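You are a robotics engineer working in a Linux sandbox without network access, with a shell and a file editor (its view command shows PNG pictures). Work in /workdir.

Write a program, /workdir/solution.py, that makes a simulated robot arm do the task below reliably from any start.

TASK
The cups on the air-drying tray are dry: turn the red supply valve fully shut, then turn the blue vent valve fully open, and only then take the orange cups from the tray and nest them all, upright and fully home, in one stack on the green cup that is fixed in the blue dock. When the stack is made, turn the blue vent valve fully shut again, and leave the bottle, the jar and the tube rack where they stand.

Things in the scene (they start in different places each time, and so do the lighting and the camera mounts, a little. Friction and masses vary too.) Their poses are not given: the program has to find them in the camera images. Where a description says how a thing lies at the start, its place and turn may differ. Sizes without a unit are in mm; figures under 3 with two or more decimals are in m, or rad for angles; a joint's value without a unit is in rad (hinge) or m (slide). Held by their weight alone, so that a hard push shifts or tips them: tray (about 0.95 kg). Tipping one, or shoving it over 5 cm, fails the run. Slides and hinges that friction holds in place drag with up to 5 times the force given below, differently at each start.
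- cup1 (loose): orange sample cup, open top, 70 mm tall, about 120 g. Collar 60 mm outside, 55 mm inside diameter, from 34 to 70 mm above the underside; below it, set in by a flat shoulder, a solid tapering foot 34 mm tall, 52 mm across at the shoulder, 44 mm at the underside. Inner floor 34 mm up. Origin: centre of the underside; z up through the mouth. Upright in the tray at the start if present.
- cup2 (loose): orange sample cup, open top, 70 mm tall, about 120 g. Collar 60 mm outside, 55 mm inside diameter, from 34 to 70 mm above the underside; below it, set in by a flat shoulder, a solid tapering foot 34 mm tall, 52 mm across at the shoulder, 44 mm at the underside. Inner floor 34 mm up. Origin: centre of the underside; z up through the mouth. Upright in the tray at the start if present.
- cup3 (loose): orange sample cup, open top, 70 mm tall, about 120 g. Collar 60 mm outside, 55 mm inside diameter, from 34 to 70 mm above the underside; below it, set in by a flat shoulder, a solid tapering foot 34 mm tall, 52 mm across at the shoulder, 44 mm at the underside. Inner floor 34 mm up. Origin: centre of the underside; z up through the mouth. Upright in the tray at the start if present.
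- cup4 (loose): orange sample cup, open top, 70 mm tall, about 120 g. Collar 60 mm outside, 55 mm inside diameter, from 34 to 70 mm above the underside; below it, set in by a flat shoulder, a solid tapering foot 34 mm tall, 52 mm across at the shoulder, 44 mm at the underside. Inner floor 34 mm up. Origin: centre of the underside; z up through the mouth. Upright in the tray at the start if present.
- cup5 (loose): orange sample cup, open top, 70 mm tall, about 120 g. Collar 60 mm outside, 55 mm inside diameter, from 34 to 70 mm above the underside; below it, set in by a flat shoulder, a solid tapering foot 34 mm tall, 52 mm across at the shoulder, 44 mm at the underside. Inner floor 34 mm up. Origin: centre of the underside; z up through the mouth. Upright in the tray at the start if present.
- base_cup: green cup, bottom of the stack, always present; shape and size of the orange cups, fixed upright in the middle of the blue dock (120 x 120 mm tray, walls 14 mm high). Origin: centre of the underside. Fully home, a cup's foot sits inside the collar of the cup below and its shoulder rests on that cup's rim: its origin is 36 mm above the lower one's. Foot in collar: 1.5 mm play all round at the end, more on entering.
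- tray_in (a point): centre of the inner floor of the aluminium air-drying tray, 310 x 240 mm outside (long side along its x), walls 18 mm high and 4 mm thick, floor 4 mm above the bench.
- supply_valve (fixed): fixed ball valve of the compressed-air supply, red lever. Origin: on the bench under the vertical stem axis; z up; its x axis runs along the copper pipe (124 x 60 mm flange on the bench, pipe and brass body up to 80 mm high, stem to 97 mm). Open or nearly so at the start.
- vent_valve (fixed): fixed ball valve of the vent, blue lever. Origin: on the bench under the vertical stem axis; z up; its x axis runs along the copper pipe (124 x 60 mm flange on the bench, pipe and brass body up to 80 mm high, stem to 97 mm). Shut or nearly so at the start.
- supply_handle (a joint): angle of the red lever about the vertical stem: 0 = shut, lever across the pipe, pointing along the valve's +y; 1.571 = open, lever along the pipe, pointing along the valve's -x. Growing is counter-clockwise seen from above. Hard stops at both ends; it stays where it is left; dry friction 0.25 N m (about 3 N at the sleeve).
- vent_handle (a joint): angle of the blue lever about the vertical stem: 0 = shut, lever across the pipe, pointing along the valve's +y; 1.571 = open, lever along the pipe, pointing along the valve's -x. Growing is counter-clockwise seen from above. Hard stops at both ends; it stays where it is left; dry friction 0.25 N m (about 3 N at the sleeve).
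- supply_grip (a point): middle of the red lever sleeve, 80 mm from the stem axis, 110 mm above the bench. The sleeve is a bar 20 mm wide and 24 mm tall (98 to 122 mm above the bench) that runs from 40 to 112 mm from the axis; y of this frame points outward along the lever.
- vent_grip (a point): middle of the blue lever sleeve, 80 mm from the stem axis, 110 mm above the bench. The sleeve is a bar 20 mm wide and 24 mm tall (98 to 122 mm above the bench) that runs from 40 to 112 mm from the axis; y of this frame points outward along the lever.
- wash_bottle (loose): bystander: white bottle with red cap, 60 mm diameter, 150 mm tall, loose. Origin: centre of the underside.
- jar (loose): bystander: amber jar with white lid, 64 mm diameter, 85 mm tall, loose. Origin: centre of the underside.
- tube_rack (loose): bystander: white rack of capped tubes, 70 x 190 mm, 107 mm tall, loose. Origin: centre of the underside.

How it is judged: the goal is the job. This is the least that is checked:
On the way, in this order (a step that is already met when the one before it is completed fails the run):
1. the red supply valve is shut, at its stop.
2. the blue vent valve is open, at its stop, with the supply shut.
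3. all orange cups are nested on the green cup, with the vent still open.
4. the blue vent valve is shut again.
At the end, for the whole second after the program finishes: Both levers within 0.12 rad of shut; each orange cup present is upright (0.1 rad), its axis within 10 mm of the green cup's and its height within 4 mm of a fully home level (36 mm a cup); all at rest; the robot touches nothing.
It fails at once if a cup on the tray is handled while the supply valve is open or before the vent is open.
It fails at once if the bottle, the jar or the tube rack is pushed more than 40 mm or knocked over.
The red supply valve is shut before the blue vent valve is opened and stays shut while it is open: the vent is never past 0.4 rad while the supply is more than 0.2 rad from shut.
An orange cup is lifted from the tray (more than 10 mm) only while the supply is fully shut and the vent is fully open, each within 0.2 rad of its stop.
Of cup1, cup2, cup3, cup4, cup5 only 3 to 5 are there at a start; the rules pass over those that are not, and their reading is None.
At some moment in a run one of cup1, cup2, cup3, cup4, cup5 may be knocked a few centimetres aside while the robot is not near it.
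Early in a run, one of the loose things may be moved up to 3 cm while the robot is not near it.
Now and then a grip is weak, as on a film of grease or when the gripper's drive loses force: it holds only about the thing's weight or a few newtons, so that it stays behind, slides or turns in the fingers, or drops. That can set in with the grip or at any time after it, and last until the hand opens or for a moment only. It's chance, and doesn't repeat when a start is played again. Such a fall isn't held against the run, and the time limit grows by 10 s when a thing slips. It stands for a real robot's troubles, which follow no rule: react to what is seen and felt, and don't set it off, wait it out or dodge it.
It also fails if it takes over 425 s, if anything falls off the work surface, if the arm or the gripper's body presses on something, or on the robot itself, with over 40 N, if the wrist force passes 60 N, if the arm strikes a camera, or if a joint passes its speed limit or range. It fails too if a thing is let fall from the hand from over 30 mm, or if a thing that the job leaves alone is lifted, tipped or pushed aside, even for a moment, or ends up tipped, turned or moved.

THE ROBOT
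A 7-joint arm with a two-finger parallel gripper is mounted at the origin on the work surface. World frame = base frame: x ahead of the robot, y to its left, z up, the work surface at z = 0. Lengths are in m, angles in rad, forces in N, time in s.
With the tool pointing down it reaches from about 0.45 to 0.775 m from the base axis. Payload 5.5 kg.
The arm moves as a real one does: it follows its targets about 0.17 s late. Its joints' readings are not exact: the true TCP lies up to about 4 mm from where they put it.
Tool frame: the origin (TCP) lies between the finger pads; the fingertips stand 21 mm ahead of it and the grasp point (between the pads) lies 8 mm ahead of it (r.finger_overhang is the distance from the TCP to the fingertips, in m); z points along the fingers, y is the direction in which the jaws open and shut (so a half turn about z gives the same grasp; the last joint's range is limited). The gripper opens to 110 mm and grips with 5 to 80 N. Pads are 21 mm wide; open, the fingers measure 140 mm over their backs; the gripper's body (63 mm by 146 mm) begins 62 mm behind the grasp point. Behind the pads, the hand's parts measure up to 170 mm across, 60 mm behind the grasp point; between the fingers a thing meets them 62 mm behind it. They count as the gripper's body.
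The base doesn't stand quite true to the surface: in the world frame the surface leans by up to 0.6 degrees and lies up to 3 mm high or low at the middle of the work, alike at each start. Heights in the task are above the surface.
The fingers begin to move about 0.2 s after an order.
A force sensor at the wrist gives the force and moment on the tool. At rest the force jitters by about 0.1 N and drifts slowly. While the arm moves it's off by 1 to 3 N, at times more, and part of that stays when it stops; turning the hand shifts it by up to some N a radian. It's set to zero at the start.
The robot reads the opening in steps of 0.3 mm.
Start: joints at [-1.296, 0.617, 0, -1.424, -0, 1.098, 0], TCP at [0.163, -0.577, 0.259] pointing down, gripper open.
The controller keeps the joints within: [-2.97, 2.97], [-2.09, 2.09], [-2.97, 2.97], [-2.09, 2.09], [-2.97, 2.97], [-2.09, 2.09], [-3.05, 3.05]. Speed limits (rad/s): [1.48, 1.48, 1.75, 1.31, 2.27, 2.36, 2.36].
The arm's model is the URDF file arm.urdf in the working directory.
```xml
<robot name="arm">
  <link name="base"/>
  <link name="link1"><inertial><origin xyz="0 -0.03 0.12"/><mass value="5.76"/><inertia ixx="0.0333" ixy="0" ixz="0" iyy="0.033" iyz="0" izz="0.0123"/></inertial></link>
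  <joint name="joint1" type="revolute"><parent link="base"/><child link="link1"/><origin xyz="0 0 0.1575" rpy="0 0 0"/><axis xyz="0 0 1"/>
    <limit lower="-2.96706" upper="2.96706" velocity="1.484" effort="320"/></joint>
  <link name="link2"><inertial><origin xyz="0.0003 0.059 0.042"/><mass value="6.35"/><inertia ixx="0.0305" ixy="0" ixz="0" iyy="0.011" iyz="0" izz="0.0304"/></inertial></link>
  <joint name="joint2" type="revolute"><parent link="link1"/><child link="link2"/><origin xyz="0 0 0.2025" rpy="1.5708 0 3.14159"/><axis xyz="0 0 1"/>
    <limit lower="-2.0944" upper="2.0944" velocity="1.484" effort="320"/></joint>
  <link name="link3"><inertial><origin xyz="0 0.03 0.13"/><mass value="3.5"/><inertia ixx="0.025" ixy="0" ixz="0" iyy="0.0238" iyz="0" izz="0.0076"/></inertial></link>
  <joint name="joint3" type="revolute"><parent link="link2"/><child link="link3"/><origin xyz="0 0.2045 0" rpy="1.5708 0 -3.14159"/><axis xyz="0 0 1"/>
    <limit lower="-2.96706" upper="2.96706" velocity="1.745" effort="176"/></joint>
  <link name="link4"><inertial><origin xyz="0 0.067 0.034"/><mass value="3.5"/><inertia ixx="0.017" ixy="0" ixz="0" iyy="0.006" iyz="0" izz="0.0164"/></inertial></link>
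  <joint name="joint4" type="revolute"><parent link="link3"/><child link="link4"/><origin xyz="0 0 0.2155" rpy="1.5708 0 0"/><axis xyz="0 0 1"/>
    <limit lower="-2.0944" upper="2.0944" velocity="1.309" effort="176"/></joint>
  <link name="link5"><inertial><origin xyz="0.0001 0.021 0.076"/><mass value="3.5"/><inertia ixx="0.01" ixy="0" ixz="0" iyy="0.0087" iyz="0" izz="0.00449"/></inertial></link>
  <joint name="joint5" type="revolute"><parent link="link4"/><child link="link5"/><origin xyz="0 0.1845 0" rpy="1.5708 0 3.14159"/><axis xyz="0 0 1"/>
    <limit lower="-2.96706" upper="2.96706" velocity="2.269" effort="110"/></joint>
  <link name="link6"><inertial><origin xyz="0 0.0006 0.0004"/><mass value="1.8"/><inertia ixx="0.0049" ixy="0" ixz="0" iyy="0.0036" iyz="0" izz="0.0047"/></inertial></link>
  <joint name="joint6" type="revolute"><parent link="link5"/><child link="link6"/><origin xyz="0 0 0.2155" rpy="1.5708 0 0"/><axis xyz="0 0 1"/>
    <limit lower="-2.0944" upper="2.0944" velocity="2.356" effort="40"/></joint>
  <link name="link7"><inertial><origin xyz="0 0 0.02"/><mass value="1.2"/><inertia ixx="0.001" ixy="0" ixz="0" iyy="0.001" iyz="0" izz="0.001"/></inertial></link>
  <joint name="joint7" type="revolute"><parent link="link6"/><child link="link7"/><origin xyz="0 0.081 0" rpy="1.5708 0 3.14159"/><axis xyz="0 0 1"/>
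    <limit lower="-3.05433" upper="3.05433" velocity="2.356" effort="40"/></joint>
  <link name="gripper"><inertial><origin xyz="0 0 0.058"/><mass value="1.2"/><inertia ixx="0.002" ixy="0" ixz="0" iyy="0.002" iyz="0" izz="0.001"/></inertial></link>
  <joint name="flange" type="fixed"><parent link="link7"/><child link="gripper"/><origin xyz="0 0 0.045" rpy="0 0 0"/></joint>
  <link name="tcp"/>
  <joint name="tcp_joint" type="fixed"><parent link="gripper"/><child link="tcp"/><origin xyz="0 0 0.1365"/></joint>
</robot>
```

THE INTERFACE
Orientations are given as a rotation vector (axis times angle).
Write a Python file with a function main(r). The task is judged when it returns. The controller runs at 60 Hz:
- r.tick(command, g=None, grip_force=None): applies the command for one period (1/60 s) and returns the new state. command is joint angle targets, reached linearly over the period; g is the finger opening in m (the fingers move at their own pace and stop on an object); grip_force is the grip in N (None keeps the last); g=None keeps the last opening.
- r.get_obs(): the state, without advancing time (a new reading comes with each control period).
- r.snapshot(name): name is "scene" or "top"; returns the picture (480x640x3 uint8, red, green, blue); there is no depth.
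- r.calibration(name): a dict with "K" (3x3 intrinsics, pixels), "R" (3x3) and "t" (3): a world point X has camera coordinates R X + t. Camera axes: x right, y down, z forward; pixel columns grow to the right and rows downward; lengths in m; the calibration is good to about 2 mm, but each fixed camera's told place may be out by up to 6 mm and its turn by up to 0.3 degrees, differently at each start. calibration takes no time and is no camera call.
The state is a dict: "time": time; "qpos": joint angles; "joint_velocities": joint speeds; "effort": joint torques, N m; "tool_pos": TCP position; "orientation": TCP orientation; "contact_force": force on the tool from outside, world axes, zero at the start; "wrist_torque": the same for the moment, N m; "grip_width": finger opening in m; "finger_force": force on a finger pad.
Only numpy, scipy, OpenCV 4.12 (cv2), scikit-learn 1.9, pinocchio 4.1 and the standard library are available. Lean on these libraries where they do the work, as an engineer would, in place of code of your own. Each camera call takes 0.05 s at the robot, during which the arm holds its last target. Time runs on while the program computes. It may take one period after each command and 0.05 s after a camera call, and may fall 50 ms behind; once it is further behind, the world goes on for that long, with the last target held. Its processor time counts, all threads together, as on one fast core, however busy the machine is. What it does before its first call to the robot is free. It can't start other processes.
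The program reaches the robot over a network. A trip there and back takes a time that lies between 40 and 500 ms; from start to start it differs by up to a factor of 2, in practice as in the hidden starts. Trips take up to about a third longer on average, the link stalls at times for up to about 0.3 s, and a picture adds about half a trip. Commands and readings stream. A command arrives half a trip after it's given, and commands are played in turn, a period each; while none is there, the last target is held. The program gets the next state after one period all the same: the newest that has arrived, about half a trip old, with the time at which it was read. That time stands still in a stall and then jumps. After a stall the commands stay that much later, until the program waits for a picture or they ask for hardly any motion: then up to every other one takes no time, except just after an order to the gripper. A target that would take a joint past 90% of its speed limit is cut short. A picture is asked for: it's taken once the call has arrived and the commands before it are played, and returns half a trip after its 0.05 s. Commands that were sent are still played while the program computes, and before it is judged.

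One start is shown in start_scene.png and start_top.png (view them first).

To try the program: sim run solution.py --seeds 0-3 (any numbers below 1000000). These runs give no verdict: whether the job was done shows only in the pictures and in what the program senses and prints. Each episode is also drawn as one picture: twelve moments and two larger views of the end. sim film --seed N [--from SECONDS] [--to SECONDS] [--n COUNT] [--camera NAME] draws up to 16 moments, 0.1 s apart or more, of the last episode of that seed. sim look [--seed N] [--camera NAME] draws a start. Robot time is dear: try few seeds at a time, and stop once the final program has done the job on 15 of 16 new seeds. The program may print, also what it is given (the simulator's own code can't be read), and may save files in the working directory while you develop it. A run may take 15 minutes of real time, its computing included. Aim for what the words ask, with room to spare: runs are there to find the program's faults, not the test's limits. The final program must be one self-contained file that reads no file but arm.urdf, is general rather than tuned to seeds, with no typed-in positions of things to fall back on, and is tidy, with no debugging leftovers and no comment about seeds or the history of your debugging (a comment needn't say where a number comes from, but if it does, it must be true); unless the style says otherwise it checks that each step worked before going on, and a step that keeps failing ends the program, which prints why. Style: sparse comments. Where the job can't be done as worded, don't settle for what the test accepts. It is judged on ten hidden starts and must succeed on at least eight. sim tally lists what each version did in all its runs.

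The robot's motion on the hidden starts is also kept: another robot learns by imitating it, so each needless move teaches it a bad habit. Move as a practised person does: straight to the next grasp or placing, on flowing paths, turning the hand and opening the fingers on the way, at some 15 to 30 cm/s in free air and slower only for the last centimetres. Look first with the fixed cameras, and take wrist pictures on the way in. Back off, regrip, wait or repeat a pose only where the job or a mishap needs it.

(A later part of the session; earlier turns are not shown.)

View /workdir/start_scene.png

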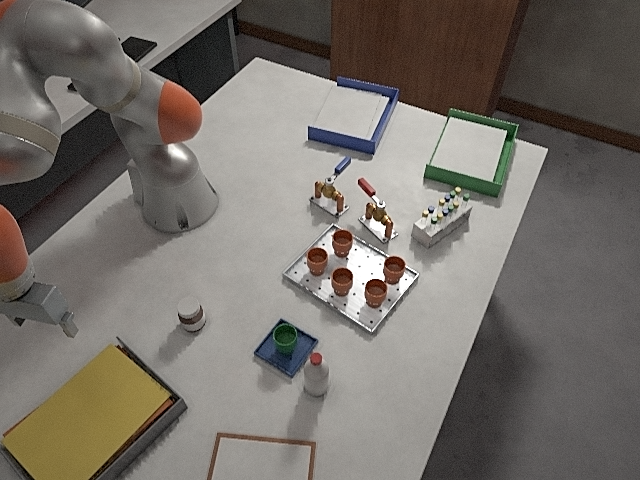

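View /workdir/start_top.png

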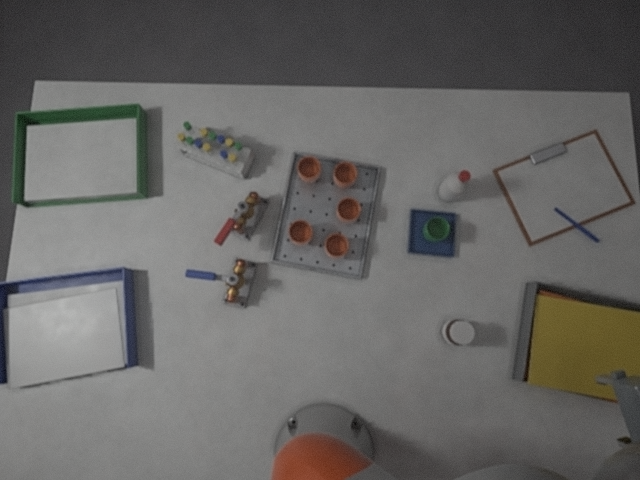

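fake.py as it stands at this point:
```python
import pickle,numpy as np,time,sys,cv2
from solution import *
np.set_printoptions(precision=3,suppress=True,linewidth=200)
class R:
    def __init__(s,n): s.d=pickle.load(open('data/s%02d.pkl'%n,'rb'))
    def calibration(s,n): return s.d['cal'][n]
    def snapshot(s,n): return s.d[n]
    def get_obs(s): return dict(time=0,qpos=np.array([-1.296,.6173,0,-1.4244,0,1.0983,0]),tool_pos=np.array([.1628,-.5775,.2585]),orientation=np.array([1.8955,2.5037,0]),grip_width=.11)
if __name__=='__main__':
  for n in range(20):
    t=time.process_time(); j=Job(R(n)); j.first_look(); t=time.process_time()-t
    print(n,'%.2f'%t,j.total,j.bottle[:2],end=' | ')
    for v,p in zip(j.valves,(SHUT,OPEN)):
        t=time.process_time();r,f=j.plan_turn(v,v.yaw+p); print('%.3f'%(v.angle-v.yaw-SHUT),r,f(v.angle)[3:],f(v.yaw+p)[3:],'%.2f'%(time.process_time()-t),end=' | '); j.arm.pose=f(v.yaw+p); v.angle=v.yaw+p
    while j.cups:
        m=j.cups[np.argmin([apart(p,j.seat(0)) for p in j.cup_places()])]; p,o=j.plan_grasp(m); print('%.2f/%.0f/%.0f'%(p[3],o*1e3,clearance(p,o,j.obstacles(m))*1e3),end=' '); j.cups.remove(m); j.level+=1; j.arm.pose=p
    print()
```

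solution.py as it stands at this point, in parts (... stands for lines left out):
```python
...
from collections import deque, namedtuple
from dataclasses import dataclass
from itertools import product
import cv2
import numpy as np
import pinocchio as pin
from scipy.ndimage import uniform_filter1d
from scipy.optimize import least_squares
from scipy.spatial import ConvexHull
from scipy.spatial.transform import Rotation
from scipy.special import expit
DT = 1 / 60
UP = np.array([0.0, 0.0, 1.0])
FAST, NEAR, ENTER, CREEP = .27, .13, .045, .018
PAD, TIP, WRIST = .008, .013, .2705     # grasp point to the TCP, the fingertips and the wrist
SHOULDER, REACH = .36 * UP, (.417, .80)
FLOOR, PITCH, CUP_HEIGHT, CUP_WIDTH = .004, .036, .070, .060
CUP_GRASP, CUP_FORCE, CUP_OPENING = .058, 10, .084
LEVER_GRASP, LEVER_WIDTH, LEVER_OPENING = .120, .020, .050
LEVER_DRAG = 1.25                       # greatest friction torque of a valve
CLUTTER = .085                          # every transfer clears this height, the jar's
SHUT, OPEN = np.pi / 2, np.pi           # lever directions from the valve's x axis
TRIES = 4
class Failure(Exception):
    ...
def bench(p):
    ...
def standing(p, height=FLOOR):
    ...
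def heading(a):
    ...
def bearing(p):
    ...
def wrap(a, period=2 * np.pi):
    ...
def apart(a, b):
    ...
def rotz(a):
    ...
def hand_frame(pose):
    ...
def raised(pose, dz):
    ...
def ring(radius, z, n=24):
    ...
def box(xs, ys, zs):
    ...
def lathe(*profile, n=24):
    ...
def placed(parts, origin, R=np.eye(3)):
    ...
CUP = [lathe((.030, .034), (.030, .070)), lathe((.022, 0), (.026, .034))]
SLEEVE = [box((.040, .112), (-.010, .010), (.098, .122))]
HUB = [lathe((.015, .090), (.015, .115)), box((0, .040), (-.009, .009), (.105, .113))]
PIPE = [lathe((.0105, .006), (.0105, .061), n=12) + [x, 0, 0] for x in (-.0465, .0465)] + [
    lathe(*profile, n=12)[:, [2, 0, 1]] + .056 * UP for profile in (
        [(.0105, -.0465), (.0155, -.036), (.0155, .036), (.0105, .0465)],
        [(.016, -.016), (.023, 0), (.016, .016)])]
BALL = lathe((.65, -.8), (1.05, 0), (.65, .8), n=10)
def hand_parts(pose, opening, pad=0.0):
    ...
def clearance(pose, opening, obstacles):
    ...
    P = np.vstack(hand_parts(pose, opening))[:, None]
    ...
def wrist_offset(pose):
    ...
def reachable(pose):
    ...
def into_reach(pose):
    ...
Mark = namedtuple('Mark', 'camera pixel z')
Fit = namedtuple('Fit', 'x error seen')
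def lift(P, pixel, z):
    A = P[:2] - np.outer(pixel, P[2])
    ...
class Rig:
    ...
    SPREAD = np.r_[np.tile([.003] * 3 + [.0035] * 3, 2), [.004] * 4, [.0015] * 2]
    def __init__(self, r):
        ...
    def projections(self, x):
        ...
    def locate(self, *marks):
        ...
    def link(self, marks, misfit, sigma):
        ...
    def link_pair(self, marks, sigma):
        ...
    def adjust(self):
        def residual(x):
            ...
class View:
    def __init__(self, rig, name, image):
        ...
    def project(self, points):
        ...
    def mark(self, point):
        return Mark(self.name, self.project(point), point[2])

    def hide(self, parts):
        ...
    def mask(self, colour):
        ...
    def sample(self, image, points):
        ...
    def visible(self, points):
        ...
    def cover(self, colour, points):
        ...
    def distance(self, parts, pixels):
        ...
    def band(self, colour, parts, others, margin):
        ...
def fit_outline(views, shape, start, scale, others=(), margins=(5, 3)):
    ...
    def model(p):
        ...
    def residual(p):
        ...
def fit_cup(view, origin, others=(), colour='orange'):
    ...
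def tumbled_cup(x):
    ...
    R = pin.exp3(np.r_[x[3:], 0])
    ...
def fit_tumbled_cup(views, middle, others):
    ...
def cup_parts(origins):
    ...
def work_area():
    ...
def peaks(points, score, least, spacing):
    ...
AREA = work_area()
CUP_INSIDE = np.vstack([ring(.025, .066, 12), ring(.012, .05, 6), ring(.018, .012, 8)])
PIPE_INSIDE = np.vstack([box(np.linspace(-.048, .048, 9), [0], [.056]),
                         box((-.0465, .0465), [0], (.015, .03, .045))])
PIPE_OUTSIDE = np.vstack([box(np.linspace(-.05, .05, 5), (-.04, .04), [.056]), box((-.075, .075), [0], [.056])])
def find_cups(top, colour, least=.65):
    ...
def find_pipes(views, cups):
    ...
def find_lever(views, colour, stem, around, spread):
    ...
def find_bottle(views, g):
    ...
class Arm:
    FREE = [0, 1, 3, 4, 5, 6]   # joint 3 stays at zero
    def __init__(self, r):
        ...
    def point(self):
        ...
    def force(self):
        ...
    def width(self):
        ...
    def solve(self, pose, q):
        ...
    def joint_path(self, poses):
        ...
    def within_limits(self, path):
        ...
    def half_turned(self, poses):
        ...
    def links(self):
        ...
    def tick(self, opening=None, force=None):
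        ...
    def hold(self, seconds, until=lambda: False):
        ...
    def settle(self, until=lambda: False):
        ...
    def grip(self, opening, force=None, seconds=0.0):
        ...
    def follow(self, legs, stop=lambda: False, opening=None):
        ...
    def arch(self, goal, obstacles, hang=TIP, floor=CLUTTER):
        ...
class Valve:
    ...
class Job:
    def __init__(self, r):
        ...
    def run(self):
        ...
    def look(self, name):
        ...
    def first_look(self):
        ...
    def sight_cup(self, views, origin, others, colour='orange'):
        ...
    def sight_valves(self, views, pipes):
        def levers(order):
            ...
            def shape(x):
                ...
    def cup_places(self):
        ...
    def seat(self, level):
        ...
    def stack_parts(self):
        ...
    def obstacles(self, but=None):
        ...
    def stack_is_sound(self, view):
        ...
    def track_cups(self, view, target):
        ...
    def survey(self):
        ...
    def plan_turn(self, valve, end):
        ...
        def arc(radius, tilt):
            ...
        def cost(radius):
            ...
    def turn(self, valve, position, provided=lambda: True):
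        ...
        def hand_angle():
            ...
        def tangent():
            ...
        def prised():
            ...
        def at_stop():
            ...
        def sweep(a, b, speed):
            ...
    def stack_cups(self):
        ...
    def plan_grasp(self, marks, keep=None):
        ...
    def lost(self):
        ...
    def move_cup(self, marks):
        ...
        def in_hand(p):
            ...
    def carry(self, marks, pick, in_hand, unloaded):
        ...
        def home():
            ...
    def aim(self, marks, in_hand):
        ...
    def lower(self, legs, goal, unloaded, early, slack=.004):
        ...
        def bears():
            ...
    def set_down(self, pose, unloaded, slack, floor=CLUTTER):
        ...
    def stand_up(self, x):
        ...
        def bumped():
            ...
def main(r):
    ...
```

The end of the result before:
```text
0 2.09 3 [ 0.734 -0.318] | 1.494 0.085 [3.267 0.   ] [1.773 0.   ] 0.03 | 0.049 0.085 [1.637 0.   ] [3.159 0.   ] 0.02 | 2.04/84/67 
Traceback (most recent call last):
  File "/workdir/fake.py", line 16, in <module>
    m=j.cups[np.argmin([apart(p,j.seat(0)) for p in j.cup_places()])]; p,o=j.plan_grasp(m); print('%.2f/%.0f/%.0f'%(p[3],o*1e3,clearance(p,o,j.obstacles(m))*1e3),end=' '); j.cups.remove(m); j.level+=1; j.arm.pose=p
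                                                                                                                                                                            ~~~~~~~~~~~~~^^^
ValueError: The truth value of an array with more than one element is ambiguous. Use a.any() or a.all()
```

```bash
cd /workdir; sed -i 's/return Mark(self.name, self.project(point), point\[2\])/return Mark(self.name, tuple(self.project(point)), point[2])/' solution.py; export OMP_NUM_THREADS=1; python3 fake.py; python3 - <<'E'
from fake import *
import cProfile,pstats
j=Job(R(4)); cProfile.run('j.first_look()','p'); pstats.Stats('p').sort_stats('cumtime').print_stats(22)
E
```

```text
0 1.22 3 [ 0.734 -0.318] | 1.494 0.085 [3.267 0.   ] [1.773 0.   ] 0.02 | 0.049 0.085 [1.637 0.   ] [3.159 0.   ] 0.02 | 2.04/84/67 2.04/84/29 2.04/84/113 
1 1.34 4 [ 0.706 -0.342] | 1.475 0.085 [2.653 0.   ] [1.179 0.   ] 0.03 | 0.033 0.085 [1.967 0.   ] [3.505 0.   ] 0.03 | 2.03/84/41 2.03/84/17 2.03/84/62 2.03/84/87 
2 1.26 4 [ 0.682 -0.334] | 1.485 0.085 [3.496 0.   ] [2.011 0.   ] 0.03 | 0.069 0.085 [1.719 0.   ] [3.221 0.   ] 0.03 | 2.05/84/26 2.05/84/34 2.05/84/47 2.05/84/125 
3 1.13 4 [ 0.722 -0.302] | 1.496 0.075 [2.867 0.   ] [1.372 0.   ] 0.03 | 0.108 0.095 [1.662 0.   ] [3.124 0.   ] 0.03 | 2.05/84/23 2.05/84/36 2.05/84/105 2.05/84/92 
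4 1.26 5 [ 0.694 -0.338] | 1.433 0.085 [2.743 0.   ] [1.31 0.  ] 0.02 | 0.070 0.085 [1.641 0.   ] [3.142 0.   ] 0.03 | 2.07/84/23 2.07/84/31 2.07/84/20 2.07/84/89 2.07/84/158 
5 0.84 3 [ 0.734 -0.274] | 1.532 0.085 [3.245 0.   ] [1.714 0.   ] 0.02 | 0.014 0.085 [1.847 0.05 ] [3.404 0.05 ] 0.02 | 2.02/84/47 2.02/84/53 2.02/84/96 
6 0.87 5 [ 0.762 -0.362] | 1.517 0.085 [3.406 0.   ] [1.889 0.   ] 0.02 | 0.115 0.085 [1.523 0.25 ] [2.979 0.25 ] 0.03 | 2.03/84/43 2.03/84/31 2.03/84/25 2.03/84/88 2.03/84/207 
7 0.73 3 [ 0.702 -0.342] | 1.510 0.085 [2.902 0.   ] [1.392 0.   ] 0.01 | 0.080 0.085 [1.408 0.   ] [2.899 0.   ] 0.01 | 2.02/84/18 2.02/84/26 2.02/84/48 
8 0.78 4 [ 0.718 -0.33 ] | 1.482 0.085 [3.315 0.   ] [1.833 0.   ] 0.01 | 0.097 0.085 [1.374 0.3  ] [2.848 0.3  ] 0.03 | 2.26/84/37 2.08/84/37 2.08/84/66 2.08/84/144 
9 1.07 4 [ 0.694 -0.29 ] | 1.530 0.085 [3.454 0.   ] [1.924 0.   ] 0.02 | 0.005 0.085 [1.433 0.   ] [2.999 0.   ] 0.02 | 2.02/84/23 2.02/84/18 2.02/84/48 2.02/84/166 
10 0.97 4 [ 0.738 -0.314] | 1.395 0.085 [2.657 0.   ] [1.263 0.   ] 0.01 | 0.067 0.085 [2.15 0.  ] [3.654 0.   ] 0.02 | 5.15/84/38 5.15/84/28 5.15/84/33 5.15/84/87 
11 0.84 3 [ 0.722 -0.27 ] | 1.435 0.085 [3.462 0.   ] [2.027 0.   ] 0.01 | 0.051 0.085 [1.268 0.   ] [2.788 0.   ] 0.02 | 1.36/84/14 2.06/84/45 2.06/84/183 
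12 0.99 5 [ 0.69  -0.282] | 1.431 0.085 [3.533 0.   ] [2.101 0.   ] 0.02 | 0.092 0.085 [1.976 0.2  ] [3.455 0.2  ] 0.02 | 2.04/84/27 2.04/84/30 2.21/84/12 2.04/84/79 2.04/84/171 
13 0.97 4 [ 0.738 -0.326] | 1.473 0.085 [2.828 0.   ] [1.355 0.   ] 0.03 | 0.031 0.085 [1.735 0.2  ] [3.276 0.2  ] 0.03 | 2.07/84/28 2.07/84/46 2.07/84/21 2.07/84/184 
14 0.98 5 [ 0.682 -0.322] | 1.430 0.085 [2.752 0.   ] [1.323 0.   ] 0.02 | 0.033 0.085 [1.123 0.   ] [2.662 0.   ] 0.02 | 1.68/84/18 2.03/84/35 2.03/84/14 2.03/84/47 2.03/84/151 
15 0.72 3 [ 0.754 -0.274] | 1.446 0.085 [2.882 0.   ] [1.437 0.   ] 0.02 | 0.004 0.085 [1.815 0.   ] [3.382 0.   ] 0.02 | 2.01/84/10 2.01/84/74 2.01/84/137 
16 1.11 4 [ 0.706 -0.262] | 1.493 0.085 [3.101 0.   ] [1.608 0.   ] 0.02 | 0.095 0.085 [1.697 0.   ] [3.173 0.   ] 0.02 | 4.66/84/19 5.18/84/40 5.18/84/48 5.18/84/87 
17 0.86 5 [ 0.674 -0.322] | 1.408 0.085 [3.041 0.   ] [1.633 0.   ] 0.01 | 0.119 0.085 [1.498 0.   ] [2.949 0.   ] 0.01 | 2.05/84/21 2.05/84/47 1.35/84/19 2.05/84/77 2.05/84/109 
18 0.74 4 [ 0.71  -0.282] | 1.406 0.085 [2.865 0.   ] [1.459 0.   ] 0.02 | 0.044 0.085 [1.744 0.   ] [3.271 0.   ] 0.01 | 2.05/84/17 2.05/84/28 2.05/84/69 2.05/84/125 
19 1.25 4 [ 0.734 -0.306] | 1.486 0.085 [3.509 0.   ] [2.023 0.   ] 0.01 | 0.064 0.085 [2.226 0.   ] [3.733 0.   ] 0.01 | 2.76/84/13 2.06/84/14 2.06/84/49 2.06/84/86 
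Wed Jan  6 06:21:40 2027    p

         179602 function calls (179431 primitive calls) in 0.995 seconds

   Ordered by: cumulative time
   List reduced from 331 to 22 due to restriction <22>

   ncalls  tottime  percall  cumtime  percall filename:lineno(function)
        1    0.000    0.000    0.995    0.995 {built-in method builtins.exec}
        1    0.000    0.000    0.995    0.995 <string>:1(<module>)
        1    0.001    0.001    0.995    0.995 /workdir/solution.py:515(first_look)
       17    0.001    0.000    0.438    0.026 /workdir/solution.py:249(fit_outline)
        1    0.050    0.050    0.373    0.373 /workdir/solution.py:318(find_pipes)
      170    0.005    0.000    0.356    0.002 /workdir/solution.py:217(cover)
      344    0.055    0.000    0.319    0.001 /workdir/solution.py:210(sample)
      788    0.122    0.000    0.297    0.000 /workdir/solution.py:222(distance)
      524    0.016    0.000    0.278    0.001 /workdir/solution.py:256(residual)
     2376    0.247    0.000    0.247    0.000 /workdir/solution.py:191(project)
        6    0.000    0.000    0.242    0.040 /workdir/solution.py:536(sight_cup)
       13    0.000    0.000    0.242    0.019 /workdir/solution.py:269(fit_cup)
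        1    0.000    0.000    0.221    0.221 /workdir/solution.py:546(sight_valves)
```

```bash
cd /workdir; cat > mk.sh <<'E'
cat solution.py rec.py tail.py $2 > dev.py
sim run dev.py --seeds $1 > run.log 2>&1
python3 - <<'P'
import re,os
t=open('run.log').read()
for blk in re.split(r'\n(?=seed \d+:)',t):
    m=re.match(r'seed (\d+):.*?saved (data/r_\d+.pkl)',blk,re.S)
    if m: os.rename(m[2],'data/run%s.pkl'%m[1])
P
cat run.log
E
time bash mk.sh 0-1
```

```text
seed 0: stopped at 18.80 s: the program stopped with an error, or used up its computing time (18.8 s, 0.64 s of it while the program computed)
  peaks (forces smoothed over 0.04 s; joint_speed as a share of its limit): {'wrist_N': 36.79, 'joint_speed': 0.68}
  printed:
    Traceback (most recent call last):
      File "/workdir/dev.py", line 978, in main
        _main(r)
        ~~~~~^^^
      File "/workdir/dev.py", line 934, in main
        Job(r).run()
        ~~~~~~~~~~^^
      File "/workdir/dev.py", line 498, in run
        self.stack_cups()
        ~~~~~~~~~~~~~~~^^
      File "/workdir/dev.py", line 755, in stack_cups
        trouble = self.move_cup(self.cups[nearest])
      File "/workdir/dev.py", line 814, in move_cup
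        self.rig.adjust()
        ~~~~~~~~~~~~~~~^^
      File "/workdir/dev.py", line 966, in adjust
        P0=s.P['scene']; _adj(s)
                         ~~~~^^^
      File "/workdir/dev.py", line 173, in adjust
        self.x = least_squares(residual, self.x, loss='huber', f_scale=2.5, max_nfev=3).x
                 ~~~~~~~~~~~~~^^^^^^^^^^^^^^^^^^^^^^^^^^^^^^^^^^^^^^^^^^^^^^^^^^^^^^^^^
      File "/workdir/dev.py", line 171, in residual
        return np.hstack([x] + [misfit(*(lift(P[m.camera], m.pixel, m.z) for m in marks)) / sigma
                                ~~~~~~^^^^^^^^^^^^^^^^^^^^^^^^^^^^^^^^^^^^^^^^^^^^^^^^^^^
    TypeError: Rig.link_pair.<locals>.<lambda>() missing 1 required positional argument: 'b'
       adjust tray [ 3.2 -4.1] dock [ 3.2 -3.3]
    supply valve at its stop, +0.02 rad from where it was expected
    vent valve at its stop, +0.03 rad from where it was expected
       adjust tray [3.2 0.9] dock [3.5 1.1]
       fit 2 [-0.4  0.5] err 0.081 seen 1.00
       fit 2 [ 0. -0.] err 0.086 seen 0.88
       fit 2 [-0.8  0.7] err 0.066 seen 0.39
    saved data/r_1799216530162482745.pkl
seed 1: stopped at 18.86 s: the program stopped with an error, or used up its computing time (18.86 s, 0.45 s of it while the program computed)
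  peaks (forces smoothed over 0.04 s; joint_speed as a share of its limit): {'wrist_N': 31.34, 'joint_speed': 0.68}
  printed:
    Traceback (most recent call last):
      File "/workdir/dev.py", line 978, in main
        _main(r)
        ~~~~~^^^
      File "/workdir/dev.py", line 934, in main
        Job(r).run()
        ~~~~~~~~~~^^
      File "/workdir/dev.py", line 498, in run
        self.stack_cups()
        ~~~~~~~~~~~~~~~^^
      File "/workdir/dev.py", line 755, in stack_cups
        trouble = self.move_cup(self.cups[nearest])
      File "/workdir/dev.py", line 814, in move_cup
        self.rig.adjust()
        ~~~~~~~~~~~~~~~^^
      File "/workdir/dev.py", line 966, in adjust
        P0=s.P['scene']; _adj(s)
                         ~~~~^^^
      File "/workdir/dev.py", line 173, in adjust
        self.x = least_squares(residual, self.x, loss='huber', f_scale=2.5, max_nfev=3).x
                 ~~~~~~~~~~~~~^^^^^^^^^^^^^^^^^^^^^^^^^^^^^^^^^^^^^^^^^^^^^^^^^^^^^^^^^
      File "/workdir/dev.py", line 171, in residual
        return np.hstack([x] + [misfit(*(lift(P[m.camera], m.pixel, m.z) for m in marks)) / sigma
                                ~~~~~~^^^^^^^^^^^^^^^^^^^^^^^^^^^^^^^^^^^^^^^^^^^^^^^^^^^
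    TypeError: Rig.link_pair.<locals>.<lambda>() missing 1 required positional argument: 'b'
       adjust tray [-2.6  4.3] dock [-2.3  3.6]
    supply valve at its stop, -0.02 rad from where it was expected
    vent valve at its stop, +0.07 rad from where it was expected
       adjust tray [-0.4  1.3] dock [-0.4  1. ]
       fit 2 [-0.6 -0. ] err 0.066 seen 1.00
       fit 2 [0.7 0.5] err 0.125 seen 0.95
       fit 2 [ 1.5 -1.3] err 0.082 seen 0.42
    saved data/r_1799216530158459582.pkl
seed 0 drawn, picture: /workdir/pics/film_25_0.png
seed 1 drawn, picture: /workdir/pics/film_25_1.png
2 run

real	0m24.817s
user	0m0.083s
sys	0m0.026s
```

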